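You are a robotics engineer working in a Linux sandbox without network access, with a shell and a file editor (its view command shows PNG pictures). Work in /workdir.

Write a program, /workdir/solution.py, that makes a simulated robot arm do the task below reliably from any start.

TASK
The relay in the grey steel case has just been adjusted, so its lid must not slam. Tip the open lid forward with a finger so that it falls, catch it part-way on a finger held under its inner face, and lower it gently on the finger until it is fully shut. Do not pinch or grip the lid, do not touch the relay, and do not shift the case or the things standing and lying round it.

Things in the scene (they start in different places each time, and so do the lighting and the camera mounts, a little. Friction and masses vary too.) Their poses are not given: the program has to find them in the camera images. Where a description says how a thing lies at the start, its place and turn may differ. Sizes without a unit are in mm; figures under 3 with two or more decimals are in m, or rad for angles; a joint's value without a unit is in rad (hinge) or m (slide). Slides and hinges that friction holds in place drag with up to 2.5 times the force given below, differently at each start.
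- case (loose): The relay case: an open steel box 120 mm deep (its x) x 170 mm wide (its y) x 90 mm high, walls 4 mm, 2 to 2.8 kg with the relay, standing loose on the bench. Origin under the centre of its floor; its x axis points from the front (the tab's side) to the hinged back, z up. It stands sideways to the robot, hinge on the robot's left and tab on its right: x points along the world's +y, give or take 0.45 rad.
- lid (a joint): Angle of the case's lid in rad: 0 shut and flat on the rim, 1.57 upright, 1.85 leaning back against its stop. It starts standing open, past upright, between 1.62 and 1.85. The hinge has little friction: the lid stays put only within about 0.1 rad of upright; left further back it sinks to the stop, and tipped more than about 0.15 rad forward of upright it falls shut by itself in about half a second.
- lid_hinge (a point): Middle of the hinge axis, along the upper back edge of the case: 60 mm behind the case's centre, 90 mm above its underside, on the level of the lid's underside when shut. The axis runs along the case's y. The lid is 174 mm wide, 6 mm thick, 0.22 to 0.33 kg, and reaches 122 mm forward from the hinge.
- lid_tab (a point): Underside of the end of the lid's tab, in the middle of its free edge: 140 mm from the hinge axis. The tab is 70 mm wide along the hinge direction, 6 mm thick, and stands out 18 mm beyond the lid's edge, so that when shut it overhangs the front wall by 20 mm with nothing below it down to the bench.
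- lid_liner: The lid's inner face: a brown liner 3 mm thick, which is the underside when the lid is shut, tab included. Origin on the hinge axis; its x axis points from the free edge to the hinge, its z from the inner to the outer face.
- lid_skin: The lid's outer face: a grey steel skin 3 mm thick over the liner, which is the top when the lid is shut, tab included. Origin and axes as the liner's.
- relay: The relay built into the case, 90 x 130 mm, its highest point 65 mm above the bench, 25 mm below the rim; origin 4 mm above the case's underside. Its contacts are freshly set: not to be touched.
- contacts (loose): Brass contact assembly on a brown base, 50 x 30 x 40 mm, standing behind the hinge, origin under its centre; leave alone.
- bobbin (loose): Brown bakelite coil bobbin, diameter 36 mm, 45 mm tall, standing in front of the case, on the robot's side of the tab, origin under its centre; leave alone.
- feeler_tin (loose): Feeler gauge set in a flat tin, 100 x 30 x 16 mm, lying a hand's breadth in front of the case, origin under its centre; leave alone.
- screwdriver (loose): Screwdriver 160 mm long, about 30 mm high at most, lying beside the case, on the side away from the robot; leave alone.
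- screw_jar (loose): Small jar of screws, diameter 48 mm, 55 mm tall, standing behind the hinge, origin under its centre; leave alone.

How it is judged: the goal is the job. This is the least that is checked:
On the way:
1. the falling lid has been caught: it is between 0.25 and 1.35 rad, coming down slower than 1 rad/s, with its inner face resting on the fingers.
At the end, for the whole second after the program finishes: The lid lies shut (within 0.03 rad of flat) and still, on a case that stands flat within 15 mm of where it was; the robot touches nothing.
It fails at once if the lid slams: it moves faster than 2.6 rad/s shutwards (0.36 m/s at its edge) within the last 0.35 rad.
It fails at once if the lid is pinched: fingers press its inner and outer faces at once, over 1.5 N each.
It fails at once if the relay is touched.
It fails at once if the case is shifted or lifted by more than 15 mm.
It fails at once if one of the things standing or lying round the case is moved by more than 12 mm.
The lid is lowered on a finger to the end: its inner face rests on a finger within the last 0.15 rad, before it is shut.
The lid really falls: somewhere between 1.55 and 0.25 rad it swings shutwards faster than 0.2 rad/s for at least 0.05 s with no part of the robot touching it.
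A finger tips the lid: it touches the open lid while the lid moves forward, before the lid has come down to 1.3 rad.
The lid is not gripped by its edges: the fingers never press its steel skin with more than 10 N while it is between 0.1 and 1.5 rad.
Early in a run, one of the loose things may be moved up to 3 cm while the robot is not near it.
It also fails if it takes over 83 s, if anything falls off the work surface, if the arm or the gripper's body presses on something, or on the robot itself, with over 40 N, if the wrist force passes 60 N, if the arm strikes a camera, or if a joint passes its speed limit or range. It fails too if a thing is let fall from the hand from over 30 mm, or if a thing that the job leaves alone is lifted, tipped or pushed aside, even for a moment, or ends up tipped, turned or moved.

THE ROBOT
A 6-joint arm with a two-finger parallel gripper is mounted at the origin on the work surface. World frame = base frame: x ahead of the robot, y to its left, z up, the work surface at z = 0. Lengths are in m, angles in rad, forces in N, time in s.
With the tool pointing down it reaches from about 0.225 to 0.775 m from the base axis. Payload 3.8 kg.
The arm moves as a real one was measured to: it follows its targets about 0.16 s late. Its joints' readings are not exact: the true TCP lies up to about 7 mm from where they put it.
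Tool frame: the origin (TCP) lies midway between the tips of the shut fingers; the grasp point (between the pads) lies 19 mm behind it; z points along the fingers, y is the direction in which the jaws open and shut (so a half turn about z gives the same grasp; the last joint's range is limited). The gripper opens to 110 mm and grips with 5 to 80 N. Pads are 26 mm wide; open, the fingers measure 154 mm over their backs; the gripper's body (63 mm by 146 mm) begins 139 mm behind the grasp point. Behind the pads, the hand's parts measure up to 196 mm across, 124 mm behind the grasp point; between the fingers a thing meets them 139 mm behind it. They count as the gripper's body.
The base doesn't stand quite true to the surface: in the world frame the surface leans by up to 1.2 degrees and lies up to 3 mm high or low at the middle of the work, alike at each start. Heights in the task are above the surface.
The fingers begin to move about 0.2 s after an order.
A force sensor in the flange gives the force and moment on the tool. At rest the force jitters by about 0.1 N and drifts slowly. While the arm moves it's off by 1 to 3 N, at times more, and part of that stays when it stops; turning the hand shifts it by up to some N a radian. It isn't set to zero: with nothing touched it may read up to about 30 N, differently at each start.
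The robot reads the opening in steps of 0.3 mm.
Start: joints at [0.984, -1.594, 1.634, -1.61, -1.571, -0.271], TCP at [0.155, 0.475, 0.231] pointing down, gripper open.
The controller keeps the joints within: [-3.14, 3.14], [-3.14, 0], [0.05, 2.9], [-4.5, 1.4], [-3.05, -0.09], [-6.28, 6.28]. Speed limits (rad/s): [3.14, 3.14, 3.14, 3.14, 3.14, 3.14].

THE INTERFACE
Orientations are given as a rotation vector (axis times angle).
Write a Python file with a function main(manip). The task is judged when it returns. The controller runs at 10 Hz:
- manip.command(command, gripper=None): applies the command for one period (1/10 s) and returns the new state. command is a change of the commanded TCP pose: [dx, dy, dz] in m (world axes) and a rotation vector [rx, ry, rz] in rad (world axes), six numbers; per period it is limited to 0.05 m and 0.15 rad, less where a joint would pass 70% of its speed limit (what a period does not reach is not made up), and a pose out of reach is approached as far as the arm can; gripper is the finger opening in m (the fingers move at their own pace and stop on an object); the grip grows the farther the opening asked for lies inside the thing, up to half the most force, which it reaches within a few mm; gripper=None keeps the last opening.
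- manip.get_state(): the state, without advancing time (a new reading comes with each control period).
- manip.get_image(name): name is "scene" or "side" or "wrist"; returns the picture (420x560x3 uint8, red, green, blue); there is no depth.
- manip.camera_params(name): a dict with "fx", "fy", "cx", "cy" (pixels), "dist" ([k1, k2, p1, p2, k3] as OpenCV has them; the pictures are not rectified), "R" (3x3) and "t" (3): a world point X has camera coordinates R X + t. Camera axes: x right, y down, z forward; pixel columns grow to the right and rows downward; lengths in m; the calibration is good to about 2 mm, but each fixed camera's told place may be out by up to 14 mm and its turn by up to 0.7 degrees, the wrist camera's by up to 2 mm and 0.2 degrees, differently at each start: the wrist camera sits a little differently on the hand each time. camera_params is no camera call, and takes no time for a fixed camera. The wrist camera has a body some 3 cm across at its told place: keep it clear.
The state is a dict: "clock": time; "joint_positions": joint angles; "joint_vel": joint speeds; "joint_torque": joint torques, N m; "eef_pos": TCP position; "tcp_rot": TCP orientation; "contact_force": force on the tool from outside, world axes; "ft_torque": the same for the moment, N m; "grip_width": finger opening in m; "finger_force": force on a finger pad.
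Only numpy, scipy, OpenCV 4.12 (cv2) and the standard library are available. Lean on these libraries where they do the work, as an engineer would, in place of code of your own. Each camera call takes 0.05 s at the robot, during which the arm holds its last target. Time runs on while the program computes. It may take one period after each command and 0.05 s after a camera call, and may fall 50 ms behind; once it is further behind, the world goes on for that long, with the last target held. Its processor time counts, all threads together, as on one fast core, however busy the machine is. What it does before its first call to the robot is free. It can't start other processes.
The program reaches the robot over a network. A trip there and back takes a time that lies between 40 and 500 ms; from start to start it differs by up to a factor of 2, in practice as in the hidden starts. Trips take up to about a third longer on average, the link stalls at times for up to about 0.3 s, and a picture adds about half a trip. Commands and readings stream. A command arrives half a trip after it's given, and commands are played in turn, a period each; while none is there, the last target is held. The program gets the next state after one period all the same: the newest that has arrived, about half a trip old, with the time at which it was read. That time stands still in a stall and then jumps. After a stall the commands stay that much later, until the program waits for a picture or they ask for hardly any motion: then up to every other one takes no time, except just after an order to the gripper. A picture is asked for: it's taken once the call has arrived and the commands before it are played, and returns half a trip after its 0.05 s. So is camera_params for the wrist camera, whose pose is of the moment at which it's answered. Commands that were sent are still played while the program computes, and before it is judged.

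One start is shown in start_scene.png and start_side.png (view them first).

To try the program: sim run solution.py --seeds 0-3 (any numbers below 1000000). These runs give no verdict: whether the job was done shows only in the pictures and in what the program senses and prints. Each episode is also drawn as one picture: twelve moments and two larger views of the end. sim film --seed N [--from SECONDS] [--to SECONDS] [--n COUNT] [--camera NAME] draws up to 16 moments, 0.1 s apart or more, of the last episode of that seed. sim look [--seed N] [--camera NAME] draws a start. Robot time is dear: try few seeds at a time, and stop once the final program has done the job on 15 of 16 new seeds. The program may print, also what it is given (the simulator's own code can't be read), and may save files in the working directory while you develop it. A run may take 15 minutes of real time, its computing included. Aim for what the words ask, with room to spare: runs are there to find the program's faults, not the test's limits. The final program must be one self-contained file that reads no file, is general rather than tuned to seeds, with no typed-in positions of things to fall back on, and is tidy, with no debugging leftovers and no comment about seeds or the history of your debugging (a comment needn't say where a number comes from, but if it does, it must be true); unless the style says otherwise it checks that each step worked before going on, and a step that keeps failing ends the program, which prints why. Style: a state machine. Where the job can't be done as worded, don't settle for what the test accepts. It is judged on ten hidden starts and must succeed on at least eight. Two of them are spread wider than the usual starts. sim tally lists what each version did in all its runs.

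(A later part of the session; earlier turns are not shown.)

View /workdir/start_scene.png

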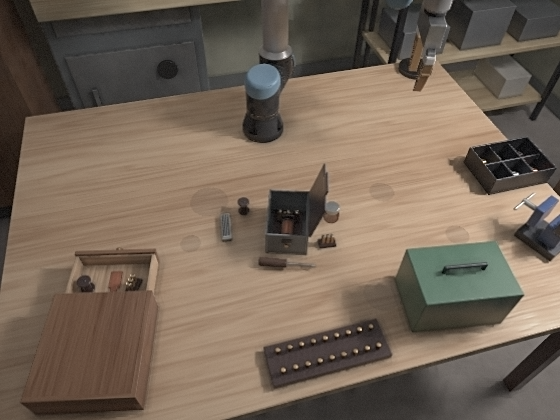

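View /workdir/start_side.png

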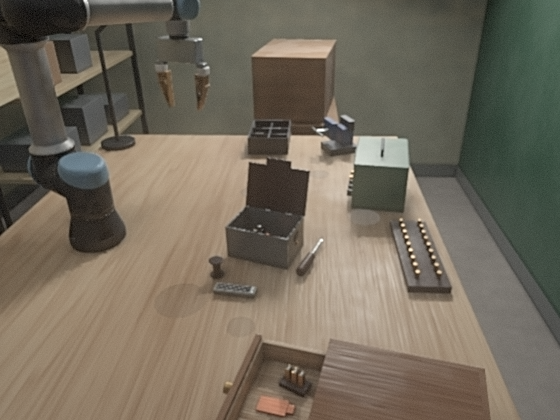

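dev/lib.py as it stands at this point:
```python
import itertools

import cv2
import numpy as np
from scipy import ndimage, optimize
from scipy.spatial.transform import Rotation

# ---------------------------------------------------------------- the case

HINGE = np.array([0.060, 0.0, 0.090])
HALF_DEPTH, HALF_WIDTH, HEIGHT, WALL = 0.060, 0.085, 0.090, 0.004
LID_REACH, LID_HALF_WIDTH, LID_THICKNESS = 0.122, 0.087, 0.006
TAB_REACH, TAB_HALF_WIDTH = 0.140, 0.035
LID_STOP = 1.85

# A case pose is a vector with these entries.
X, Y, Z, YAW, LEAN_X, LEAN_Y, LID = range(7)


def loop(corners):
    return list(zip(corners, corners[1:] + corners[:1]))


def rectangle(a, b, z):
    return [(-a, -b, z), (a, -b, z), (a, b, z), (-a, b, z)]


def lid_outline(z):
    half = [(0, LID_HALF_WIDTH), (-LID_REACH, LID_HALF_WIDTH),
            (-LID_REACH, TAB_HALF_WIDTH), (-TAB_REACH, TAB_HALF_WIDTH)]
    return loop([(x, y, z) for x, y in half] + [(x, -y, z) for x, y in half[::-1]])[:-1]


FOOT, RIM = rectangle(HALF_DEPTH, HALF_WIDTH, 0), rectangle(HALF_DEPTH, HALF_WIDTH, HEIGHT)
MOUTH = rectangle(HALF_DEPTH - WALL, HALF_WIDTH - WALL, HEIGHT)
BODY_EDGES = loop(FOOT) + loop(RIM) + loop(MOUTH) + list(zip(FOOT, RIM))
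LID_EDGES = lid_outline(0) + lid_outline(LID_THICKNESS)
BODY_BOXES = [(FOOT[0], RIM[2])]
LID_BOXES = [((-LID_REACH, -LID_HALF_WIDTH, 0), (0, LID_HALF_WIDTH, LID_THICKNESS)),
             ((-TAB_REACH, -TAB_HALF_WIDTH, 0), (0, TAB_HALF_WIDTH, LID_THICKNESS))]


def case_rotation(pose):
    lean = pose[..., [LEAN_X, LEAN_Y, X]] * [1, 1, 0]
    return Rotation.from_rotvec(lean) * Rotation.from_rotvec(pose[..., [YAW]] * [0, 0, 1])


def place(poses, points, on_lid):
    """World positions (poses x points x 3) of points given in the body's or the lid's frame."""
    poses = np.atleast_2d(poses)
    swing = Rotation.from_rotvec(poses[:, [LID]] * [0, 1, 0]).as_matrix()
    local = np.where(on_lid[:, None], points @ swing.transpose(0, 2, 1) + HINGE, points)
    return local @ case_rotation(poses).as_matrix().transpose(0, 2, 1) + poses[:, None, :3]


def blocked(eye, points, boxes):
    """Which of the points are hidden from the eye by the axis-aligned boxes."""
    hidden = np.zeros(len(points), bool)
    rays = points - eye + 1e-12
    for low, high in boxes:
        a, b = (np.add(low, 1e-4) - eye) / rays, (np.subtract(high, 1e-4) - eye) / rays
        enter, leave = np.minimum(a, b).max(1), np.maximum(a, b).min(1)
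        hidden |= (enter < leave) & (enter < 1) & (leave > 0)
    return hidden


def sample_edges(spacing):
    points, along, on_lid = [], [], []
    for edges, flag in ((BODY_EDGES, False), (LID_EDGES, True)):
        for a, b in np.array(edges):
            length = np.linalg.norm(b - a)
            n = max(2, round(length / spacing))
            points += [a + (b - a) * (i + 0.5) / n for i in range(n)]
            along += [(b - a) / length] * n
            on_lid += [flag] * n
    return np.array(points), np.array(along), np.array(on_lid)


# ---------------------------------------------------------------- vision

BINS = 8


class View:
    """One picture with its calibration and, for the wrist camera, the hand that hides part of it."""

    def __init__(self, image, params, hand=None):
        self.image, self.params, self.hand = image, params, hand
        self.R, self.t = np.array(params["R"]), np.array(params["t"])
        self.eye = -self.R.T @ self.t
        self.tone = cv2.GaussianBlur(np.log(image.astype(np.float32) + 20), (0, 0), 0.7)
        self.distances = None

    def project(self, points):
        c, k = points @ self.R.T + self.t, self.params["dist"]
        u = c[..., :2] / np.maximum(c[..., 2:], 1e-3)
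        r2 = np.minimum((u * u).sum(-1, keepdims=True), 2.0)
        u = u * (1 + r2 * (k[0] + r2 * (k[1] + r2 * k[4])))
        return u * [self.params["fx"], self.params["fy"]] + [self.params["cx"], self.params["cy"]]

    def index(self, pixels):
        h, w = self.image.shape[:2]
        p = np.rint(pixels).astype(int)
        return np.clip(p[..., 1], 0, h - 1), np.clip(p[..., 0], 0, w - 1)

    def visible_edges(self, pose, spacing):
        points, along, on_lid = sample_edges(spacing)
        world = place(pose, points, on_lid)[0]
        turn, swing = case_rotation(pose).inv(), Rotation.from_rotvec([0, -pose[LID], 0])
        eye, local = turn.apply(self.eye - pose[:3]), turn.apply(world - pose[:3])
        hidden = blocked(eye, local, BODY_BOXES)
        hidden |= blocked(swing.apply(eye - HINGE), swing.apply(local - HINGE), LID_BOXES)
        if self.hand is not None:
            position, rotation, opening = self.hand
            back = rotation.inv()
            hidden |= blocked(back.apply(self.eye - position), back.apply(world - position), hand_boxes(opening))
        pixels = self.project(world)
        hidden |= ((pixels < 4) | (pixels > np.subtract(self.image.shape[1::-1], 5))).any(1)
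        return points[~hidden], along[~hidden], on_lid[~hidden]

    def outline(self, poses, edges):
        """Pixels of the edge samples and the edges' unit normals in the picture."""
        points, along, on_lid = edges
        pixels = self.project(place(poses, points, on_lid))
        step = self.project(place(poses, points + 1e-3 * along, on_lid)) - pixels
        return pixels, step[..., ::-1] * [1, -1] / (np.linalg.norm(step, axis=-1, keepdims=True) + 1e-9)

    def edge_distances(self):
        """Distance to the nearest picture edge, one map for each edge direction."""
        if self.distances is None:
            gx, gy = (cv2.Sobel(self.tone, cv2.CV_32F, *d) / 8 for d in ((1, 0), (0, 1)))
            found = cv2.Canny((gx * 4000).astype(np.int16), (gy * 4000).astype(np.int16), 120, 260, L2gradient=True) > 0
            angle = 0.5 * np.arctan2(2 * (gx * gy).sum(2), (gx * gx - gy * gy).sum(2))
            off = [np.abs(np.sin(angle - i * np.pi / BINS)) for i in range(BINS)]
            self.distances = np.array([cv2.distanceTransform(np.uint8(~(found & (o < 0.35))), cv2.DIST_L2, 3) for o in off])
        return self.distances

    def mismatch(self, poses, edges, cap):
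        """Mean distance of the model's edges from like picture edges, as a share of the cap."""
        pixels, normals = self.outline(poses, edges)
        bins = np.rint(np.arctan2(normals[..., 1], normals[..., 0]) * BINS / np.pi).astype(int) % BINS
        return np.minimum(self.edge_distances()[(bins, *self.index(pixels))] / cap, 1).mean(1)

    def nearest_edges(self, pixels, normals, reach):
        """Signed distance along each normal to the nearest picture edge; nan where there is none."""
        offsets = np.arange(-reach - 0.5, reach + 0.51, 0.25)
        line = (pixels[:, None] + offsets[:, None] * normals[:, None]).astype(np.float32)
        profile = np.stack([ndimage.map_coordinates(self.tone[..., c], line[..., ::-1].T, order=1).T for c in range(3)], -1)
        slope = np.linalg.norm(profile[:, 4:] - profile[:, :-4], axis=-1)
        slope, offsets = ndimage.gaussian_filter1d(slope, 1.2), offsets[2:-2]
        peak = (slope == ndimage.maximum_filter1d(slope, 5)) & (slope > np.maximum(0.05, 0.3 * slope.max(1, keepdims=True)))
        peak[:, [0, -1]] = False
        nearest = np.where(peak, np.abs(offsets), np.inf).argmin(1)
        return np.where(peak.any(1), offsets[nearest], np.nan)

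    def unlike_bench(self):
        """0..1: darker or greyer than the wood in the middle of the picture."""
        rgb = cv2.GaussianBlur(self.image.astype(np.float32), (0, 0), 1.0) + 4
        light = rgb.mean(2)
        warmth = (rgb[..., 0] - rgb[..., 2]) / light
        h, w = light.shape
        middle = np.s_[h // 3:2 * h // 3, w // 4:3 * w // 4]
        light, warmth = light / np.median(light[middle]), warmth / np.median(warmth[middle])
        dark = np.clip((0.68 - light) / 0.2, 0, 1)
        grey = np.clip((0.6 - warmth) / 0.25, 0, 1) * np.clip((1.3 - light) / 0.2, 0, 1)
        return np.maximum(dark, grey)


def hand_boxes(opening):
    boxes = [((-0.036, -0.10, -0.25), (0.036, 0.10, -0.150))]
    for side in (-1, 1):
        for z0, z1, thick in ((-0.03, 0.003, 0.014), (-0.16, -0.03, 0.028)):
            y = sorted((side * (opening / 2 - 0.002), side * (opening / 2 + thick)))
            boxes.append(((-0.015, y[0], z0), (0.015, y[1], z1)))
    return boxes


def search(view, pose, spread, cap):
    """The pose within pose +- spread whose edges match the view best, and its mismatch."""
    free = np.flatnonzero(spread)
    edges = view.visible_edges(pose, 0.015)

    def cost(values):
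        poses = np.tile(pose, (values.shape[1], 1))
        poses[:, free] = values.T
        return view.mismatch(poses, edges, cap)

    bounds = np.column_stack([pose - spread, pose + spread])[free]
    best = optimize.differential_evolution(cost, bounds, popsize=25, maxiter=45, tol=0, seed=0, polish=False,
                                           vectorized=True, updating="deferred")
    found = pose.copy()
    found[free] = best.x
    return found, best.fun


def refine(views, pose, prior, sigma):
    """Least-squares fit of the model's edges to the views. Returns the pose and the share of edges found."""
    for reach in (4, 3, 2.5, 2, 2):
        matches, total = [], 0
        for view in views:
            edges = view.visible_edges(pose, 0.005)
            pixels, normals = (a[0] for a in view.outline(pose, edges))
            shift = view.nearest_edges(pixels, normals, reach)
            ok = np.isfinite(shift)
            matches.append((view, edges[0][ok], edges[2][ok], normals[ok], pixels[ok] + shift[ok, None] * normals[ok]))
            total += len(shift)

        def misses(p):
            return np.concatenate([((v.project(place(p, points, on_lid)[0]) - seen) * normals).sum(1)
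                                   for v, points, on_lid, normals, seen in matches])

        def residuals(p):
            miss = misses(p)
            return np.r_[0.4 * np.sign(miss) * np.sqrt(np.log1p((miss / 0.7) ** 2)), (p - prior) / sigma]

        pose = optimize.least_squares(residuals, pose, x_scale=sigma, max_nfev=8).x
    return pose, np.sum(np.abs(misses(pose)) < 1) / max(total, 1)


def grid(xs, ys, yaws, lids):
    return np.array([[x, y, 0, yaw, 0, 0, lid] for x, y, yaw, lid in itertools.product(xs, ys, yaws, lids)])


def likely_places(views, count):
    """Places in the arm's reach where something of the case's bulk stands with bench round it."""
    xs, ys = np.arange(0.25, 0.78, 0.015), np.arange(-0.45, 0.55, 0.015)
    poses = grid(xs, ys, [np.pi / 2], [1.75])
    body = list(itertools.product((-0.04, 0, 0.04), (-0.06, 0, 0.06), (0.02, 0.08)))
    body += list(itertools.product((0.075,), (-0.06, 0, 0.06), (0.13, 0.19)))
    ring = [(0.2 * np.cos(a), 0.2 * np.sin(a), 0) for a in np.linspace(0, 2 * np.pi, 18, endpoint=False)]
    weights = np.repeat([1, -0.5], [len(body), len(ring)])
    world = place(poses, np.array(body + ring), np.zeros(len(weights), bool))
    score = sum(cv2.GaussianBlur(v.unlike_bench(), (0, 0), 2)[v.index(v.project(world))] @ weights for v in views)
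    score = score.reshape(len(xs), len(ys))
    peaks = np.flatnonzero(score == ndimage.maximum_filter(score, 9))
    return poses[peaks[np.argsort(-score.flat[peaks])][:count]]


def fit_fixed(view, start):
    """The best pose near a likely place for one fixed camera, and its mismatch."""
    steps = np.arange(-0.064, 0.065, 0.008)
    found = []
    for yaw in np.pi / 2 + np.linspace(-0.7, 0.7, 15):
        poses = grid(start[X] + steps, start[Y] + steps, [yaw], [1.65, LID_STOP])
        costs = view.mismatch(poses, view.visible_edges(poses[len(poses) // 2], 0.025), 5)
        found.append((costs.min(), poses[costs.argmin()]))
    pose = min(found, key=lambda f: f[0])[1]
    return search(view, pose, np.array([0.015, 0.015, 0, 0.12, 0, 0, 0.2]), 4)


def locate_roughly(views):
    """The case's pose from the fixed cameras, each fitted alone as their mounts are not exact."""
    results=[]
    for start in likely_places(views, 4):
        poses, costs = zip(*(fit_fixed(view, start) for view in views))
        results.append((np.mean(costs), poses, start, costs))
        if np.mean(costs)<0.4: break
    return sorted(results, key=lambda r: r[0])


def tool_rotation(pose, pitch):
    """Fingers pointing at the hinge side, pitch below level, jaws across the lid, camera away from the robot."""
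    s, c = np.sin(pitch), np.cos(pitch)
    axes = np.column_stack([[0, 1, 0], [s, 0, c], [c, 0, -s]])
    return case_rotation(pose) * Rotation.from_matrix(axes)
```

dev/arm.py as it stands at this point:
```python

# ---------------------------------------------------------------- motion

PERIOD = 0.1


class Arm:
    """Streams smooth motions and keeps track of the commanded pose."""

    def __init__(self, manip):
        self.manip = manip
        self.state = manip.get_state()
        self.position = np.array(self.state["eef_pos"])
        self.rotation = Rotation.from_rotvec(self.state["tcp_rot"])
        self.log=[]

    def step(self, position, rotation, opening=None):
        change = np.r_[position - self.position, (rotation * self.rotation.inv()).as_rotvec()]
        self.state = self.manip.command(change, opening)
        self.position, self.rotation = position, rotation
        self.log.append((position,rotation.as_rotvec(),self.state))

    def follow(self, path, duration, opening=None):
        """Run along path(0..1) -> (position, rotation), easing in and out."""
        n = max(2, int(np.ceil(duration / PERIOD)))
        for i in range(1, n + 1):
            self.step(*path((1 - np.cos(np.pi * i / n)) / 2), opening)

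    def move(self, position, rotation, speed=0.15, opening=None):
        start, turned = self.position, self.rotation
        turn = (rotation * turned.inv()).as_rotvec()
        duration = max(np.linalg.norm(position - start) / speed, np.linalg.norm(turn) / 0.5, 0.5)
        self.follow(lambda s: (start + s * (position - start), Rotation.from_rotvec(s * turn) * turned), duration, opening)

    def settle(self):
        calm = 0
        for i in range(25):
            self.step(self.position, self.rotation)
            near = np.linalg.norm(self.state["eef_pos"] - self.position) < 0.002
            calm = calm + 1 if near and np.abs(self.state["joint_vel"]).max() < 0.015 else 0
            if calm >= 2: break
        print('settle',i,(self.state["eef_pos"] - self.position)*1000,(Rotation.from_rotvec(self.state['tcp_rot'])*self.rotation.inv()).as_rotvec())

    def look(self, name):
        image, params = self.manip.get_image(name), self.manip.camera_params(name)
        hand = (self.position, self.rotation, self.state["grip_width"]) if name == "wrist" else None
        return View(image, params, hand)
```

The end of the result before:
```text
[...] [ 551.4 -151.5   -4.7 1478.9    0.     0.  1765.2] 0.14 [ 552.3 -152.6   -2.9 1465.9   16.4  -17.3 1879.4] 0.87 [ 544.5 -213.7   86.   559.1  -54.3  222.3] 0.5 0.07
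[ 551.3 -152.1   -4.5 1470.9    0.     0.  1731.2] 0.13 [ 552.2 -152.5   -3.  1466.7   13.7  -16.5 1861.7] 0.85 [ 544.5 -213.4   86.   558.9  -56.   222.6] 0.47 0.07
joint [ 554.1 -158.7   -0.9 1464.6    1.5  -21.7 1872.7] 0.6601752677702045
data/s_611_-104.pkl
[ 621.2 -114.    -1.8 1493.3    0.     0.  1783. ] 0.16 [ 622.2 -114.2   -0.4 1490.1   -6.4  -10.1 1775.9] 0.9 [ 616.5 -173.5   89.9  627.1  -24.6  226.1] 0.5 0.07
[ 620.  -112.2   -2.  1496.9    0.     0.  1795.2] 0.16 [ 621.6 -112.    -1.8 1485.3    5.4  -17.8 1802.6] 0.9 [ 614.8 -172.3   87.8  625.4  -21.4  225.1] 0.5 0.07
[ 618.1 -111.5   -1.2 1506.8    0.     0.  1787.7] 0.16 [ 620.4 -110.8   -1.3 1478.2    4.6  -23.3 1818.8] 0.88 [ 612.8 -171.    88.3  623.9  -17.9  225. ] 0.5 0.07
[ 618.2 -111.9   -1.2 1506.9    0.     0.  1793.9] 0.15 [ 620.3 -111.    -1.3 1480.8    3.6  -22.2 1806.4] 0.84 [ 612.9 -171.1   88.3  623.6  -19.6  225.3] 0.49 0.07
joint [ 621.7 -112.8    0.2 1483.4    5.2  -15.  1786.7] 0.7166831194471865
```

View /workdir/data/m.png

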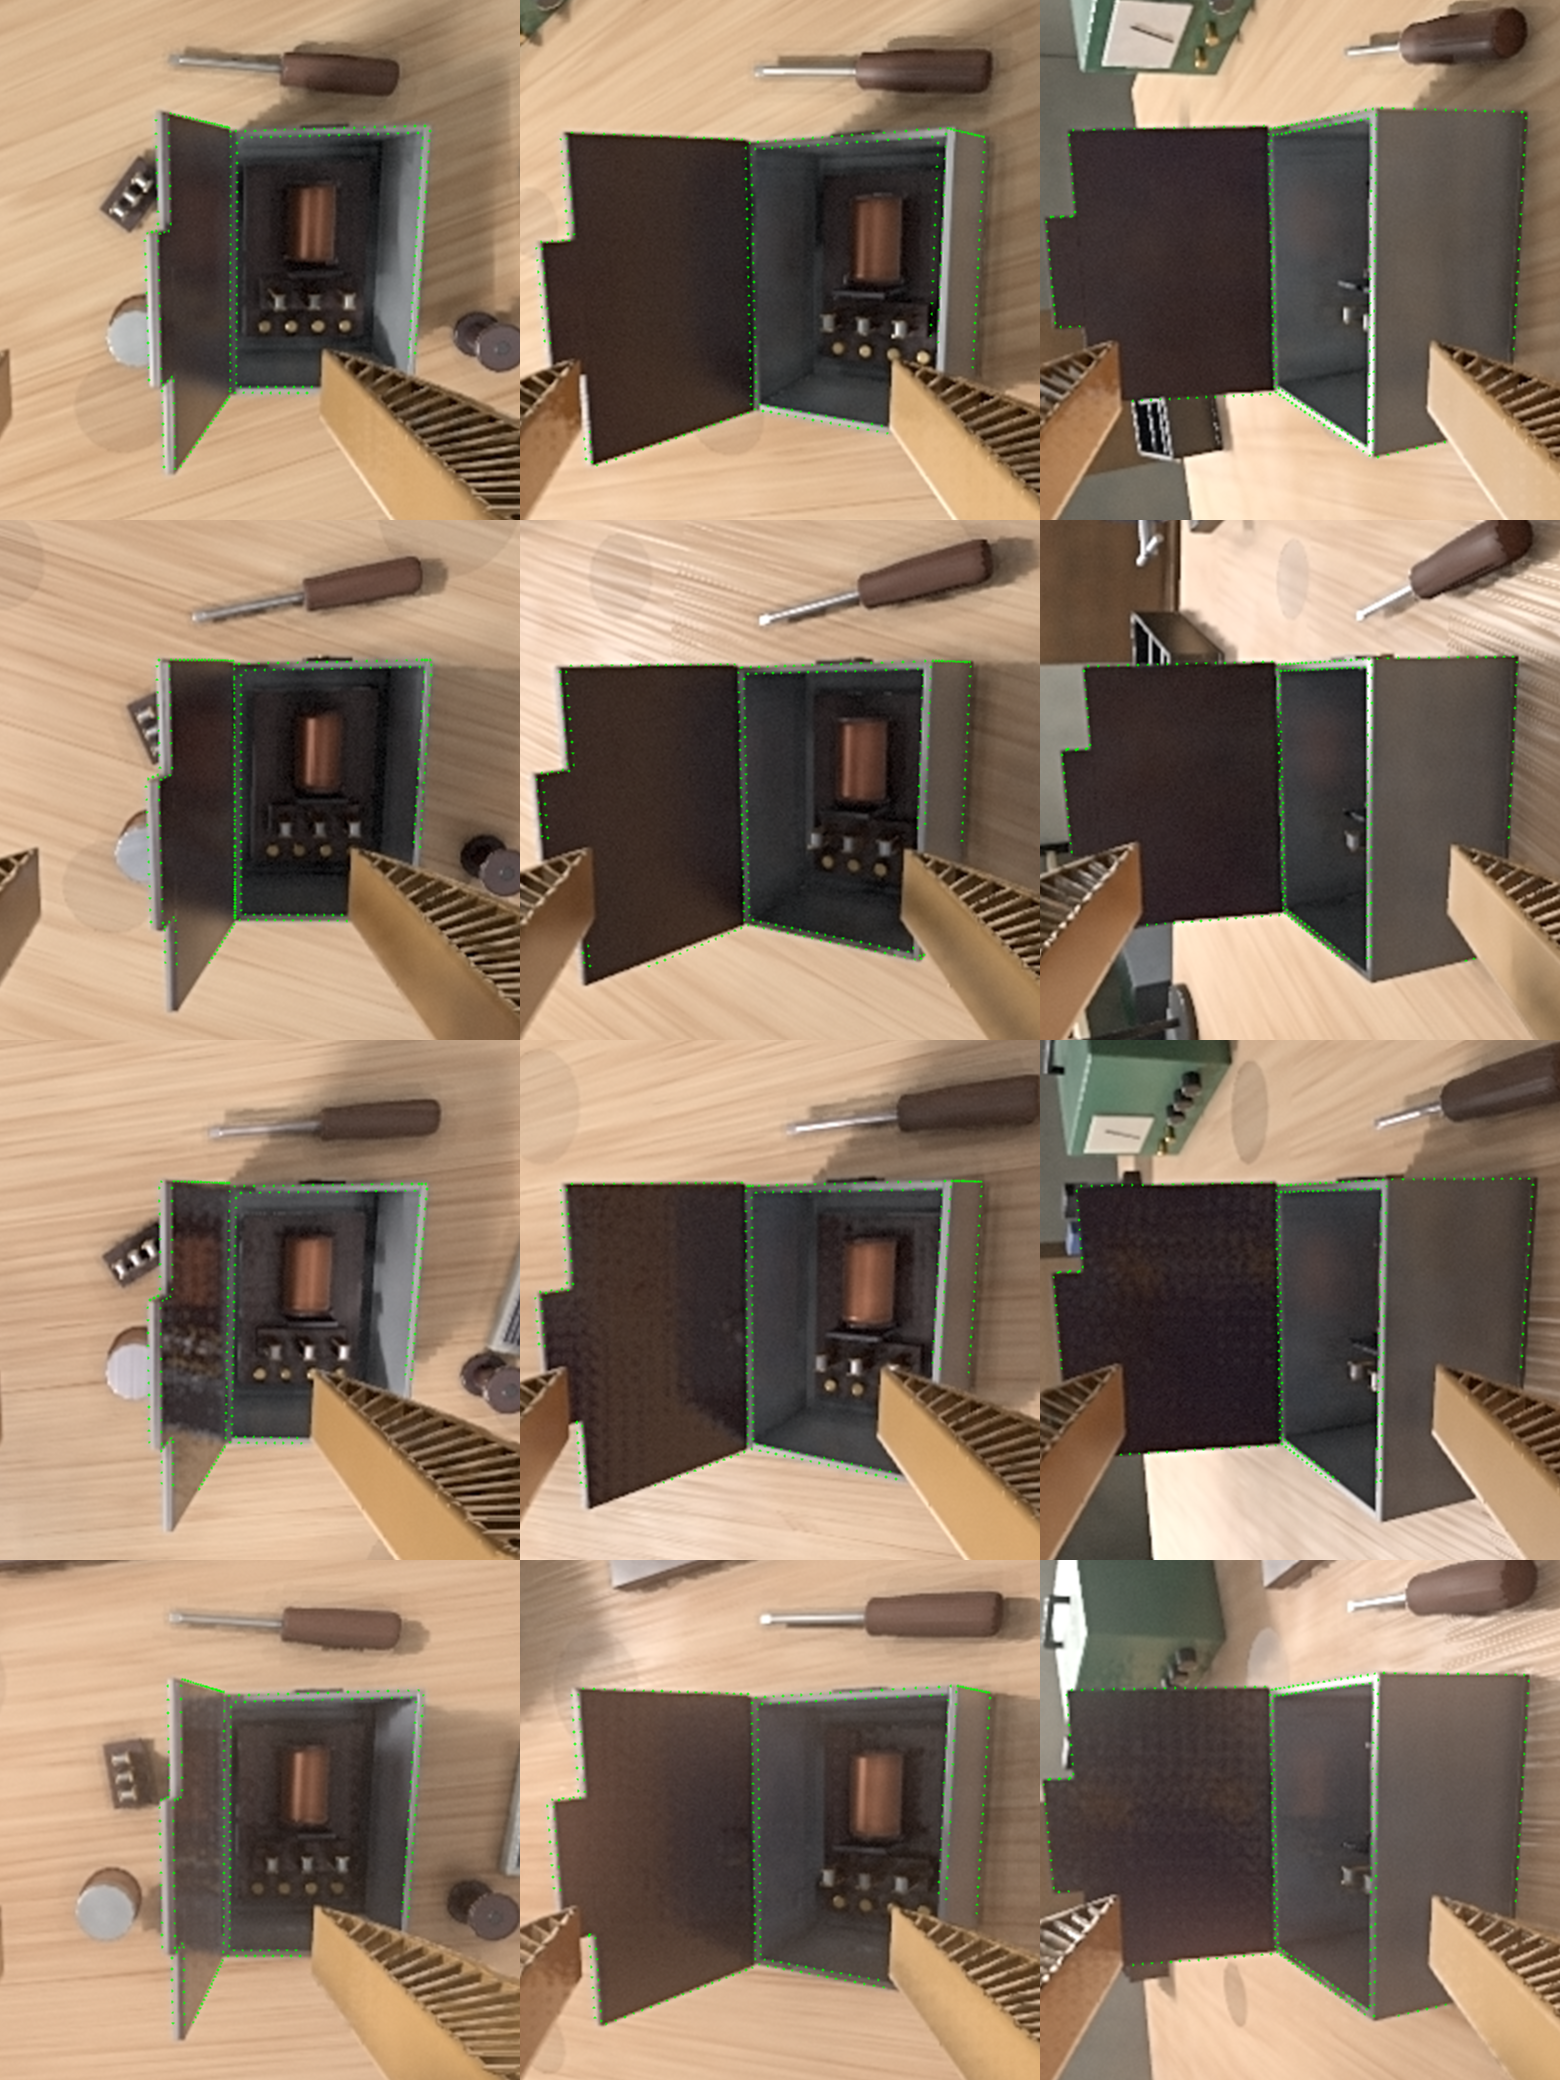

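```bash
cd /workdir; cat > solution.py <<'E'
"""Shut the relay case's lid gently.

The part-open fingers straddle the lid's tab and the hand turns about the hinge. The rear finger
tips the lid, which falls across the gap on to the front fingertip. That finger lowers the lid,
sliding out under the tab so as to pass the front wall, and leaves once the lid lies on the rim.
The case is found, and each step is checked, by fitting the edges of its model to the pictures.
"""
import enum
import functools
import itertools
from collections import Counter

import cv2
import numpy as np
from scipy import ndimage, optimize
from scipy.spatial.transform import Rotation

# ---------------------------------------------------------------- model of the case

HINGE = np.array([0.060, 0.0, 0.090])
HALF_DEPTH, HALF_WIDTH, HEIGHT, WALL = 0.060, 0.085, 0.090, 0.004
LID_REACH, LID_HALF_WIDTH, LID_THICKNESS = 0.122, 0.087, 0.006
TAB_REACH, TAB_HALF_WIDTH = 0.140, 0.035
LID_STOP = 1.85

# The entries of a case pose: place, turn, the bench's lean and the lid's angle.
X, Y, Z, YAW, LEAN_X, LEAN_Y, LID = range(7)


def loop(corners):
    return list(zip(corners, corners[1:] + corners[:1]))


def rectangle(a, b, z):
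    return [(-a, -b, z), (a, -b, z), (a, b, z), (-a, b, z)]


def lid_outline(z):
    half = [(0, LID_HALF_WIDTH), (-LID_REACH, LID_HALF_WIDTH),
            (-LID_REACH, TAB_HALF_WIDTH), (-TAB_REACH, TAB_HALF_WIDTH)]
    return loop([(x, y, z) for x, y in half] + [(x, -y, z) for x, y in half[::-1]])[:-1]


FOOT = rectangle(HALF_DEPTH, HALF_WIDTH, 0)
RIM = rectangle(HALF_DEPTH, HALF_WIDTH, HEIGHT)
MOUTH = rectangle(HALF_DEPTH - WALL, HALF_WIDTH - WALL, HEIGHT)
BODY_EDGES = loop(FOOT) + loop(RIM) + loop(MOUTH) + list(zip(FOOT, RIM))
LID_EDGES = lid_outline(0) + lid_outline(LID_THICKNESS)
BODY_BOXES = [(FOOT[0], RIM[2])]
LID_BOXES = [((-LID_REACH, -LID_HALF_WIDTH, 0), (0, LID_HALF_WIDTH, LID_THICKNESS)),
             ((-TAB_REACH, -TAB_HALF_WIDTH, 0), (0, TAB_HALF_WIDTH, LID_THICKNESS))]


def case_rotation(pose):
    lean = pose[..., [LEAN_X, LEAN_Y]] @ np.eye(2, 3)
    return Rotation.from_rotvec(lean) * Rotation.from_rotvec(pose[..., [YAW]] * [0, 0, 1])


def place(poses, points, on_lid):
    """World positions (poses x points x 3) of points given in the body's or the lid's frame."""
    poses = np.atleast_2d(poses)
    swing = Rotation.from_rotvec(poses[:, [LID]] * [0, 1, 0]).as_matrix()
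    local = np.where(on_lid[:, None], points @ swing.transpose(0, 2, 1) + HINGE, points)
    return local @ case_rotation(poses).as_matrix().transpose(0, 2, 1) + poses[:, None, :3]


def rim_shift(pose, other):
    """How far the rim's corners lie apart in two poses, at most."""
    a, b = place(np.array([pose, other]), np.array(RIM), np.zeros(len(RIM), bool))
    return np.linalg.norm(a - b, axis=1).max()


def with_lid(pose, angle):
    return np.r_[pose[:LID], angle]


@functools.lru_cache(maxsize=None)
def sample_edges(spacing):
    """Points along the model's edges, the edges' directions, and which belong to the lid."""
    points, along, on_lid = [], [], []
    for edges, flag in ((BODY_EDGES, False), (LID_EDGES, True)):
        for a, b in np.array(edges):
            length = np.linalg.norm(b - a)
            n = max(2, round(length / spacing))
            points += [a + (b - a) * (i + 0.5) / n for i in range(n)]
            along += [(b - a) / length] * n
            on_lid += [flag] * n
    return np.array(points), np.array(along), np.array(on_lid)


def hand_boxes(opening):
    """Boxes round the gripper's body and fingers, in the tool frame."""
    boxes = [((-0.036, -0.10, -0.25), (0.036, 0.10, -0.150))]
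    for side in (-1, 1):
        for back, front, thickness in ((-0.03, 0.003, 0.014), (-0.16, -0.03, 0.028)):
            low, high = sorted((side * (opening / 2 - 0.002), side * (opening / 2 + thickness)))
            boxes.append(((-0.015, low, back), (0.015, high, front)))
    return boxes


def blocked(eye, points, boxes):
    """Which of the points the axis-aligned boxes hide from the eye."""
    hidden = np.zeros(len(points), bool)
    rays = points - eye + 1e-12
    for low, high in boxes:
        a, b = (np.add(low, 1e-4) - eye) / rays, (np.subtract(high, 1e-4) - eye) / rays
        enter, leave = np.minimum(a, b).max(1), np.maximum(a, b).min(1)
        hidden |= (enter < leave) & (enter < 1) & (leave > 0)
    return hidden


# ---------------------------------------------------------------- vision

DIRECTIONS = 8                # edge directions told apart
MAX_MISMATCH = 0.4            # for a fit in a fixed camera's picture
MIN_SUPPORT = 0.55            # share of the model's edges that a wrist picture must show


class View:
    """A picture, its calibration and, for the wrist camera, the hand that hides part of it."""

    def __init__(self, image, params, hand=None):
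        self.image, self.params, self.hand = image, params, hand
        self.R, self.t = np.array(params["R"]), np.array(params["t"])
        self.eye = -self.R.T @ self.t
        self.tone = cv2.GaussianBlur(np.log(image.astype(np.float32) + 20), (0, 0), 0.7)

    def project(self, points):
        c, k = points @ self.R.T + self.t, self.params["dist"]
        u = c[..., :2] / np.maximum(c[..., 2:], 1e-3)
        r2 = np.minimum((u * u).sum(-1, keepdims=True), 2.0)
        u = u * (1 + r2 * (k[0] + r2 * (k[1] + r2 * k[4])))
        return u * [self.params["fx"], self.params["fy"]] + [self.params["cx"], self.params["cy"]]

    def index(self, pixels):
        height, width = self.image.shape[:2]
        p = np.rint(pixels).astype(int)
        return np.clip(p[..., 1], 0, height - 1), np.clip(p[..., 0], 0, width - 1)

    def visible_edges(self, pose, spacing):
        points, along, on_lid = sample_edges(spacing)
        world = place(pose, points, on_lid)[0]
        sight = np.vstack([self.eye, world])
        in_body = case_rotation(pose).inv().apply(sight - pose[:3])
        in_lid = Rotation.from_rotvec([0, -pose[LID], 0]).apply(in_body - HINGE)
        hidden = blocked(in_body[0], in_body[1:], BODY_BOXES) | blocked(in_lid[0], in_lid[1:], LID_BOXES)
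        if self.hand is not None:
            position, rotation, opening = self.hand
            in_tool = rotation.inv().apply(sight - position)
            hidden |= blocked(in_tool[0], in_tool[1:], hand_boxes(opening))
        pixels = self.project(world)
        hidden |= ((pixels < 4) | (pixels > np.subtract(self.image.shape[1::-1], 5))).any(1)
        return points[~hidden], along[~hidden], on_lid[~hidden]

    def outline(self, poses, edges):
        """Pixels of the edge points and the edges' unit normals in the picture."""
        points, along, on_lid = edges
        pixels = self.project(place(poses, points, on_lid))
        step = self.project(place(poses, points + 1e-3 * along, on_lid)) - pixels
        return pixels, step[..., ::-1] * [1, -1] / (np.linalg.norm(step, axis=-1, keepdims=True) + 1e-9)

    @functools.cached_property
    def edge_distances(self):
        """Distance to the nearest picture edge, one map for each edge direction."""
        gx, gy = (cv2.Sobel(self.tone, cv2.CV_32F, *order) * 500 for order in ((1, 0), (0, 1)))
        found = cv2.Canny(gx.astype(np.int16), gy.astype(np.int16), 120, 260, L2gradient=True) > 0
        angle = 0.5 * np.arctan2(2 * (gx * gy).sum(2), (gx * gx - gy * gy).sum(2))
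        alike = (found & (np.abs(np.sin(angle - i * np.pi / DIRECTIONS)) < 0.35) for i in range(DIRECTIONS))
        return np.array([cv2.distanceTransform(np.uint8(~mask), cv2.DIST_L2, 3) for mask in alike])

    def mismatch(self, poses, edges, cap):
        """For each pose, the mean distance of its edges from like picture edges, as a share of the cap."""
        if not len(edges[0]):
            return np.ones(len(np.atleast_2d(poses)))
        pixels, normals = self.outline(poses, edges)
        angle = np.arctan2(normals[..., 1], normals[..., 0])
        direction = np.rint(angle * DIRECTIONS / np.pi).astype(int) % DIRECTIONS
        return np.minimum(self.edge_distances[(direction, *self.index(pixels))] / cap, 1).mean(1)

    def nearest_edges(self, pixels, normals, reach):
        """Signed distance along each normal to the nearest picture edge; nan where there is none."""
        offsets = np.arange(-reach - 0.5, reach + 0.51, 0.25)
        lines = (pixels[:, None] + offsets[:, None] * normals[:, None])[..., ::-1].T
        tones = np.stack([ndimage.map_coordinates(self.tone[..., c], lines, order=1).T for c in range(3)], -1)
        slope = ndimage.gaussian_filter1d(np.linalg.norm(tones[:, 4:] - tones[:, :-4], axis=-1), 1.2)
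        offsets = offsets[2:-2]
        peak = slope == ndimage.maximum_filter1d(slope, 5)
        peak &= slope > np.maximum(0.05, 0.3 * slope.max(1, keepdims=True))
        peak[:, [0, -1]] = False
        nearest = np.where(peak, np.abs(offsets), np.inf).argmin(1)
        return np.where(peak.any(1), offsets[nearest], np.nan)

    def unlike_bench(self):
        """0 to 1: darker or greyer than the wood in the middle of the picture."""
        rgb = cv2.GaussianBlur(self.image.astype(np.float32), (0, 0), 1.0) + 4
        light = rgb.mean(2)
        warmth = (rgb[..., 0] - rgb[..., 2]) / light
        height, width = light.shape
        middle = np.s_[height // 3:2 * height // 3, width // 4:3 * width // 4]
        light, warmth = light / np.median(light[middle]), warmth / np.median(warmth[middle])
        dark = np.clip((0.68 - light) / 0.2, 0, 1)
        grey = np.clip((0.6 - warmth) / 0.25, 0, 1) * np.clip((1.3 - light) / 0.2, 0, 1)
        return cv2.GaussianBlur(np.maximum(dark, grey), (0, 0), 2)


def search(view, pose, spread, cap):
    """The pose within pose +- spread whose edges match the view best, and its mismatch."""
    free = np.flatnonzero(spread)
    edges = view.visible_edges(pose, 0.015)

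    def cost(values):
        poses = np.tile(pose, (values.shape[1], 1))
        poses[:, free] = values.T
        return view.mismatch(poses, edges, cap)

    bounds = np.column_stack([pose - spread, pose + spread])[free]
    best = optimize.differential_evolution(cost, bounds, popsize=25, maxiter=45, tol=0, rng=0,
                                           polish=False, vectorized=True, updating="deferred")
    found = pose.copy()
    found[free] = best.x
    return found, best.fun


def refine(view, pose, prior, sigma):
    """Robust sub-pixel fit, held loosely to a prior. Returns the pose and the share of edges seen."""
    for reach in (4, 3, 2.5, 2, 2):
        points, _, on_lid = edges = view.visible_edges(pose, 0.005)
        if not len(points):
            return pose, 0.0
        pixels, normals = (a[0] for a in view.outline(pose, edges))
        shift = view.nearest_edges(pixels, normals, reach)

        def misses(p):
            miss = ((view.project(place(p, points, on_lid)[0]) - pixels) * normals).sum(1) - shift
            return miss[np.isfinite(shift)]

        def residuals(p):
            miss = misses(p)
            return np.r_[0.4 * np.sign(miss) * np.sqrt(np.log1p((miss / 0.7) ** 2)), (p - prior) / sigma]

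        pose = optimize.least_squares(residuals, pose, x_scale=sigma, max_nfev=8).x
    return pose, np.sum(np.abs(misses(pose)) < 1) / len(points)


def grid(xs, ys, yaws, lids):
    return np.array([[x, y, 0, yaw, 0, 0, lid] for x, y, yaw, lid in itertools.product(xs, ys, yaws, lids)])


def likely_places(views, count):
    """Places in the arm's reach where something of the open case's bulk stands with bench round it."""
    xs, ys = np.arange(0.25, 0.78, 0.015), np.arange(-0.45, 0.55, 0.015)
    poses = grid(xs, ys, [np.pi / 2], [LID_STOP])
    bulk = list(itertools.product((-0.04, 0, 0.04), (-0.06, 0, 0.06), (0.02, 0.08)))
    bulk += itertools.product((0.075,), (-0.06, 0, 0.06), (0.13, 0.19))
    ring = [(0.2 * np.cos(a), 0.2 * np.sin(a), 0) for a in np.linspace(0, 2 * np.pi, 18, endpoint=False)]
    weights = np.repeat([1, -0.5], [len(bulk), len(ring)])
    world = place(poses, np.array(bulk + ring), np.zeros(len(weights), bool))
    score = sum(v.unlike_bench()[v.index(v.project(world))] @ weights for v in views).reshape(len(xs), len(ys))
    peaks = np.flatnonzero(score == ndimage.maximum_filter(score, 9))
    return poses[peaks[np.argsort(-score.flat[peaks])][:count]]


def fit_fixed(view, start):
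    """The best pose near a likely place in one fixed camera's picture, and its mismatch."""
    steps = np.arange(-0.064, 0.065, 0.008)
    found = []
    for yaw in start[YAW] + np.linspace(-0.7, 0.7, 15):
        poses = grid(start[X] + steps, start[Y] + steps, [yaw], [1.65, LID_STOP])
        costs = view.mismatch(poses, view.visible_edges(poses[len(poses) // 2], 0.025), 5)
        found.append((costs.min(), poses[costs.argmin()]))
    pose = min(found, key=lambda f: f[0])[1]
    return search(view, pose, np.array([0.015, 0.015, 0, 0.12, 0, 0, 0.2]), 4)


def find_case(views):
    """Rough pose from the fixed cameras, each fitted alone as their mounts are not exact; or None."""
    for start in likely_places(views, 4):
        fits = [fit_fixed(view, start) for view in views]
        good = [pose for pose, mismatch in fits if mismatch < MAX_MISMATCH]
        if good:
            return np.mean(good, axis=0)
    return None


def find_closely(view, rough):
    """Pose of the open case from a wrist picture, given a rough one; or None."""
    level = rough * [1, 1, 0, 1, 0, 0, 1]
    pose, _ = search(view, with_lid(level, 1.75), np.array([0.06, 0.06, 0.01, 0.2, 0, 0, 0.2]), 10)
    pose, _ = search(view, pose, np.array([0.008, 0.008, 0.008, 0.04, 0.02, 0.02, 0.06]), 4)
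    pose, support = refine(view, pose, level, np.array([0.05, 0.05, 0.006, 0.2, 0.012, 0.012, 0.3]))
    return pose if support > MIN_SUPPORT else None


def track(view, known):
    """Pose from a wrist picture when the body is known closely and the lid may be anywhere; or None."""
    poses = [with_lid(known, angle) for angle in np.arange(0, LID_STOP + 0.03, 0.03)]
    pose = min(poses, key=lambda p: view.mismatch(p, view.visible_edges(p, 0.01), 8)[0])
    pose, _ = search(view, pose, np.array([0.008, 0.008, 0.008, 0.02, 0, 0, 0.08]), 4)
    pose, support = refine(view, pose, known, np.array([0.004, 0.004, 0.004, 0.015, 0.008, 0.008, 2.0]))
    return pose if support > MIN_SUPPORT else None


# ---------------------------------------------------------------- motion

PERIOD = 0.1
TRAVEL_SPEED, TURN_SPEED = 0.2, 0.5         # mean speeds of free moves
FORCE_LIMIT = 9.0                           # change of wrist force that stops a guarded move


class Arm:
    """Streams smooth motions and keeps track of the commanded pose."""

    def __init__(self, manip):
        self.manip = manip
        self.state = manip.get_state()
        self.position = np.array(self.state["eef_pos"])
        self.rotation = Rotation.from_rotvec(self.state["tcp_rot"])

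    def step(self, position, rotation, opening=None):
        change = np.r_[position - self.position, (rotation * self.rotation.inv()).as_rotvec()]
        self.state = self.manip.command(change, opening)
        self.position, self.rotation = position, rotation

    def follow(self, path, duration, guarded=False):
        """Run along path(0 to 1) -> (position, rotation), easing in and out. False if the guard stops it."""
        n = max(5, int(np.ceil(duration / PERIOD)))
        unloaded, pressed = np.array(self.state["contact_force"]), 0
        for i in range(1, n + 1):
            self.step(*path((1 - np.cos(np.pi * i / n)) / 2))
            pressed = pressed + 1 if np.linalg.norm(self.state["contact_force"] - unloaded) > FORCE_LIMIT else 0
            if guarded and pressed >= 2:
                return False
        return True

    def move(self, position, rotation, speed=TRAVEL_SPEED, guarded=False):
        start, facing = self.position, self.rotation
        way, turn = position - start, (rotation * facing.inv()).as_rotvec()
        duration = max(np.linalg.norm(way) / speed, np.linalg.norm(turn) / TURN_SPEED)
        return self.follow(lambda s: (start + s * way, Rotation.from_rotvec(s * turn) * facing), duration, guarded)

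    def wait(self, done, timeout=3.0):
        """Hold the target until done() is true twice running. False on timeout."""
        count = 0
        for _ in range(round(timeout / PERIOD)):
            self.step(self.position, self.rotation)
            count = count + 1 if done() else 0
            if count >= 2:
                return True
        return False

    def settle(self):
        return self.wait(lambda: np.linalg.norm(self.state["eef_pos"] - self.position) < 0.002
                         and np.abs(self.state["joint_vel"]).max() < 0.015)

    def set_opening(self, opening):
        self.step(self.position, self.rotation, opening)
        return self.wait(lambda: abs(self.state["grip_width"] - opening) < 0.002)

    def look(self, name):
        image, params = self.manip.get_image(name), self.manip.camera_params(name)
        hand = (self.position, self.rotation, self.state["grip_width"]) if name == "wrist" else None
        return View(image, params, hand)


# ---------------------------------------------------------------- the job
# The hand's poses are given by the front fingertip, as an angle (measured like the lid's) and a
# radius about the hinge, and by the fingers' pitch below level.

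GAP = 0.056                   # finger opening: the lid falls across it
LEAD = 0.10                   # the fingers lie this much flatter than the lid, so the tip meets its face
MIN_PITCH = 0.40              # keeps the hand above the things in front of the case
CATCH_RADIUS = 0.106
SEAT_RADIUS = 0.129           # under the tab, outside the front wall
HOVER_RADIUS = 0.185
TRAVEL_HEIGHT = 0.34
STRADDLE_ANGLE = 0.20         # the front fingertip starts this far ahead of the lid
CATCH_ANGLE = 0.93            # here the rear finger has pushed the lid well past its balance
PAUSE_ANGLE = 0.45            # last look before the lid is seated
CLEAR_ANGLE = -0.10           # the fingertip is free below the shut lid's tab
BACK_OFF = 0.05
LID_TOLERANCE = 0.12
SHUT_TOLERANCE = 0.03
WRIST_LENGTH = 0.341          # from the TCP back to the wrist's centre
WRIST_RANGE = (0.28, 0.82)    # distances from the base axis at which the arm holds its wrist easily
MAX_TRIES = 3


class State(enum.Enum):
    LOCATE = enum.auto()
    SURVEY = enum.auto()
    STRADDLE = enum.auto()
    TIP = enum.auto()
    LOWER = enum.auto()
    SEAT = enum.auto()
    WITHDRAW = enum.auto()
    DONE = enum.auto()


class StepFailed(Exception):
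    """A step's check failed. Carries the state to try again from, or None if there is no safe one."""

    def __init__(self, reason, retry=None):
        super().__init__(reason)
        self.retry = retry


class LidCloser:
    def __init__(self, manip):
        self.arm = Arm(manip)
        self.case = None
        self.skew = 0.0

    def hand_pose(self, angle, radius, back=0.0, skew=None):
        """TCP pose that puts the front fingertip at (angle, radius), then draws it back along the fingers."""
        pitch = max(angle - LEAD, MIN_PITCH)
        s, c = np.sin(pitch), np.cos(pitch)
        tool = Rotation.from_matrix(np.column_stack([[0, 1, 0], [s, 0, c], [c, 0, -s]]))
        tool = tool * Rotation.from_rotvec([0, self.skew if skew is None else skew, 0])
        tip = HINGE + radius * np.array([-np.cos(angle), 0, np.sin(angle)])
        frame = case_rotation(self.case)
        return self.case[:3] + frame.apply(tip + tool.apply([0, GAP / 2, -back])), frame * tool

    def choose_skew(self):
        """The least sideways swing of the hand that keeps the wrist within reach when it lies lowest."""
        def in_reach(skew):
            near, far = (np.linalg.norm(self.hand_pose(CLEAR_ANGLE, SEAT_RADIUS, WRIST_LENGTH + back, skew)[0][:2])
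                         for back in (0, BACK_OFF))
            return WRIST_RANGE[0] < near and far < WRIST_RANGE[1]

        self.skew = next(filter(in_reach, sorted(np.linspace(-0.7, 0.7, 29), key=abs)), None)
        if self.skew is None:
            raise StepFailed("the case's tab is out of reach")

    def sweep(self, start, end, speed):
        """Guarded move about the hinge between two (angle, radius) pairs, at a mean speed in rad/s."""
        start, end = np.array(start), np.array(end)
        return (self.arm.move(*self.hand_pose(*start), speed=0.02, guarded=True)
                and self.arm.follow(lambda s: self.hand_pose(*(start + s * (end - start))),
                                    abs(end[0] - start[0]) / speed, guarded=True))

    def arrive(self):
        if not self.arm.settle():
            raise StepFailed("the arm did not come to rest at its target")

    def measure_lid(self):
        """Update the case's pose from the wrist camera and return the lid's angle."""
        self.arrive()
        for _ in range(MAX_TRIES):
            pose = track(self.arm.look("wrist"), self.case)
            if pose is not None:
                self.case = pose
                return pose[LID]
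        raise StepFailed("the wrist camera cannot make out the case and its lid")

    def draw_back(self, distance):
        arm = self.arm
        arm.move(arm.position - arm.rotation.apply([0, 0, distance]), arm.rotation, speed=0.04)

    def locate(self):
        """Find the case with the fixed cameras and bring the hand over it."""
        case = find_case([self.arm.look(name) for name in ("scene", "side")])
        if case is None:
            raise StepFailed("the fixed cameras show no open case", State.LOCATE)
        self.case = with_lid(case, LID_STOP)
        self.choose_skew()
        position, rotation = self.hand_pose(LID_STOP - STRADDLE_ANGLE, HOVER_RADIUS)
        self.arm.move(np.r_[self.arm.position[:2], TRAVEL_HEIGHT], self.arm.rotation)
        self.arm.move(np.r_[position[:2], TRAVEL_HEIGHT], rotation)
        return State.SURVEY

    def survey(self):
        """Measure from above the lid, moving to suit, until two looks agree."""
        previous = None
        for _ in range(MAX_TRIES + 1):
            self.arm.move(*self.hand_pose(self.case[LID] - STRADDLE_ANGLE, HOVER_RADIUS))
            self.arrive()
            pose = find_closely(self.arm.look("wrist"), self.case)
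            if pose is None:
                continue
            self.case = pose
            if previous is not None and rim_shift(pose, previous) < 0.005 and abs(pose[LID] - previous[LID]) < 0.05:
                return State.STRADDLE
            previous = pose
        raise StepFailed("the wrist camera gives no steady pose of the case", State.LOCATE)

    def straddle(self):
        """Put one finger behind the tab and the other in front of the lid."""
        if not self.arm.set_opening(GAP):
            raise StepFailed("the fingers did not reach their opening", State.STRADDLE)
        angle = self.case[LID] - STRADDLE_ANGLE
        self.arm.move(*self.hand_pose(angle, CATCH_RADIUS, HOVER_RADIUS - CATCH_RADIUS))
        if not self.arm.move(*self.hand_pose(angle, CATCH_RADIUS), speed=0.04, guarded=True):
            self.draw_back(HOVER_RADIUS - CATCH_RADIUS)
            raise StepFailed("a finger met something on the way down past the tab", State.SURVEY)
        self.arrive()
        return State.TIP

    def tip(self):
        """Push the lid past its balance, so that it falls on to the front finger."""
        if not self.sweep((self.case[LID] - STRADDLE_ANGLE, CATCH_RADIUS), (CATCH_ANGLE, CATCH_RADIUS), 0.18):
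            raise StepFailed("the lid resists being tipped")
        lid = self.measure_lid()
        if lid > 1.45:
            self.draw_back(HOVER_RADIUS - CATCH_RADIUS)
            raise StepFailed(f"the lid still stands open, at {lid:.2f} rad", State.SURVEY)
        if abs(lid - CATCH_ANGLE) > LID_TOLERANCE:
            raise StepFailed(f"the lid is at {lid:.2f} rad, not on the finger")
        print(f"lid caught at {lid:.2f} rad")
        return State.LOWER

    def lower(self):
        """Lower the lid most of the way while the fingertip slides out under the tab."""
        if not self.sweep((CATCH_ANGLE, CATCH_RADIUS), (PAUSE_ANGLE, SEAT_RADIUS), 0.2):
            raise StepFailed("the hand met something while lowering the lid")
        return State.SEAT

    def seat(self):
        """Check that the lid came down with the finger, then let it down on to the rim."""
        lid = self.measure_lid()
        if abs(lid - PAUSE_ANGLE) > LID_TOLERANCE:
            raise StepFailed(f"the lid is at {lid:.2f} rad and did not follow the finger")
        print(f"lid lowered to {lid:.2f} rad")
        if not self.sweep((PAUSE_ANGLE, SEAT_RADIUS), (CLEAR_ANGLE, SEAT_RADIUS), 0.1):
            self.arm.move(*self.hand_pose(PAUSE_ANGLE, SEAT_RADIUS), speed=0.04)
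            raise StepFailed("the finger met the case while seating the lid", State.SEAT)
        return State.WITHDRAW

    def withdraw(self):
        """Check that the lid is shut before the finger leaves, and again afterwards."""
        lid = self.measure_lid()
        if lid < SHUT_TOLERANCE:
            self.draw_back(BACK_OFF)
            lid = self.measure_lid()
        if lid >= SHUT_TOLERANCE:
            raise StepFailed(f"the lid is not shut: it is at {lid:.2f} rad")
        print(f"lid shut, at {lid:.3f} rad")
        return State.DONE

    def run(self):
        steps = {State.LOCATE: self.locate, State.SURVEY: self.survey, State.STRADDLE: self.straddle,
                 State.TIP: self.tip, State.LOWER: self.lower, State.SEAT: self.seat,
                 State.WITHDRAW: self.withdraw}
        state, failures = State.LOCATE, Counter()
        while state is not State.DONE:
            try:
                state = steps[state]()
            except StepFailed as failure:
                failures[state] += 1
                print(f"{state.name} failed: {failure}")
                if failure.retry is None or failures[state] >= MAX_TRIES:
                    print("giving up")
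                    return
                state = failure.retry


def main(manip):
    LidCloser(manip).run()
E
cat > dev/hook.py <<'E'

import pickle
np.set_printoptions(precision=3,suppress=True,linewidth=200)
_views=[];_log=[]
_look=Arm.look;_step=Arm.step;_refine=refine;_ff=fit_fixed
def look(self,n):
    v=_look(self,n); _views.append(dict(v=(v.image,v.params,v.hand),t=self.state['clock'])); return v
def step(self,*a):
    _step(self,*a); _log.append((self.position,self.rotation.as_rotvec(),self.state))
def refine(view,pose,prior,sigma):
    r=_refine(view,pose,prior,sigma); _views[-1].update(pose=r[0],prior=prior,q=r[1])
    s=_log[-1][2]
    print('  t%.1f'%s['clock'],r[0],'q%.2f'%r[1],'shift %.1f'%(1000*rim_shift(r[0],prior)),'ff %.2f'%s['finger_force'],s['contact_force']); return r
def fit_fixed(v,s):
    r=_ff(v,s); print('  fixed',r[0],'%.2f'%r[1]); return r
Arm.look=look;Arm.step=step
def main(m):
    c=LidCloser(m)
    try: c.run()
    finally:
        k='%d_%d'%(c.case[0]*1000,c.case[1]*1000); print(k,'skew',c.skew,'q',c.arm.state['joint_positions'])
        pickle.dump(dict(views=_views,log=_log),open(f'/workdir/data/r_{k}.pkl','wb'))
E
cat solution.py dev/hook.py > dev/dbg.py; sim run dev/dbg.py --seeds 0-1
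```

```text
seed 0: ran (28.16 s, 3.53 s of it while the program computed)
  peaks (forces smoothed over 0.04 s; joint_speed as a share of its limit): {'wrist_N': 1.47, 'joint_speed': 0.22}
  printed:
      fixed [ 0.462 -0.09   0.     0.833  0.     0.     1.818] 0.15
      fixed [ 0.475 -0.107  0.     0.795  0.     0.     1.812] 0.22
      t8.0 [ 0.504 -0.07  -0.001  0.848 -0.003 -0.001  1.557] q0.51 shift 48.4 ff 0.00 [ 9.007 -7.587 -9.84 ]
      t10.1 [ 0.478 -0.099 -0.003  0.839 -0.007 -0.004  1.838] q0.87 shift 11.5 ff 0.00 [ 8.913 -7.51  -9.609]
      t12.8 [ 0.504 -0.069 -0.002  0.822  0.007  0.004  1.557] q0.48 shift 40.4 ff 0.00 [ 9.102 -7.421 -9.722]
      t14.7 [ 0.478 -0.099 -0.002  0.84  -0.007 -0.005  1.838] q0.85 shift 3.3 ff 0.00 [ 9.071 -7.487 -9.545]
      t25.6 [ 0.478 -0.098 -0.002  0.84  -0.004 -0.016  1.286] q0.89 shift 1.7 ff 0.01 [ 9.202 -7.352 -9.28 ]
    TIP failed: the lid is at 1.29 rad, not on the finger
    giving up
    478_-97 skew 0.0 q [-0.976 -1.746  2.049 -1.664 -0.857 -0.327]
seed 1: ran (21.81 s, 2.34 s of it while the program computed)
  peaks (forces smoothed over 0.04 s; joint_speed as a share of its limit): {'wrist_N': 1.47, 'joint_speed': 0.22}
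  printed:
      fixed [0.5   0.237 0.    1.872 0.    0.    1.663] 0.14
      fixed [0.496 0.221 0.    1.868 0.    0.    1.482] 0.17
      t6.1 [ 0.497  0.236  0.002  1.887  0.001 -0.023  1.679] q0.86 shift 10.4 ff 0.00 [-4.847 -6.547 -2.403]
      t8.9 [ 0.496  0.236  0.002  1.884 -0.001 -0.02   1.685] q0.83 shift 4.6 ff 0.00 [-4.644 -7.075 -3.276]
      t19.1 [ 0.495  0.237  0.004  1.882  0.008 -0.024  1.101] q0.85 shift 3.5 ff 0.00 [-3.635 -8.72  -6.974]
    TIP failed: the lid is at 1.10 rad, not on the finger
    giving up
    495_236 skew 0.0 q [-0.183 -1.417  1.663 -1.426 -0.933 -0.634]
seed 0 drawn, picture: /workdir/pics/film_15_0.png
seed 1 drawn, picture: /workdir/pics/film_15_1.png
2 run
```

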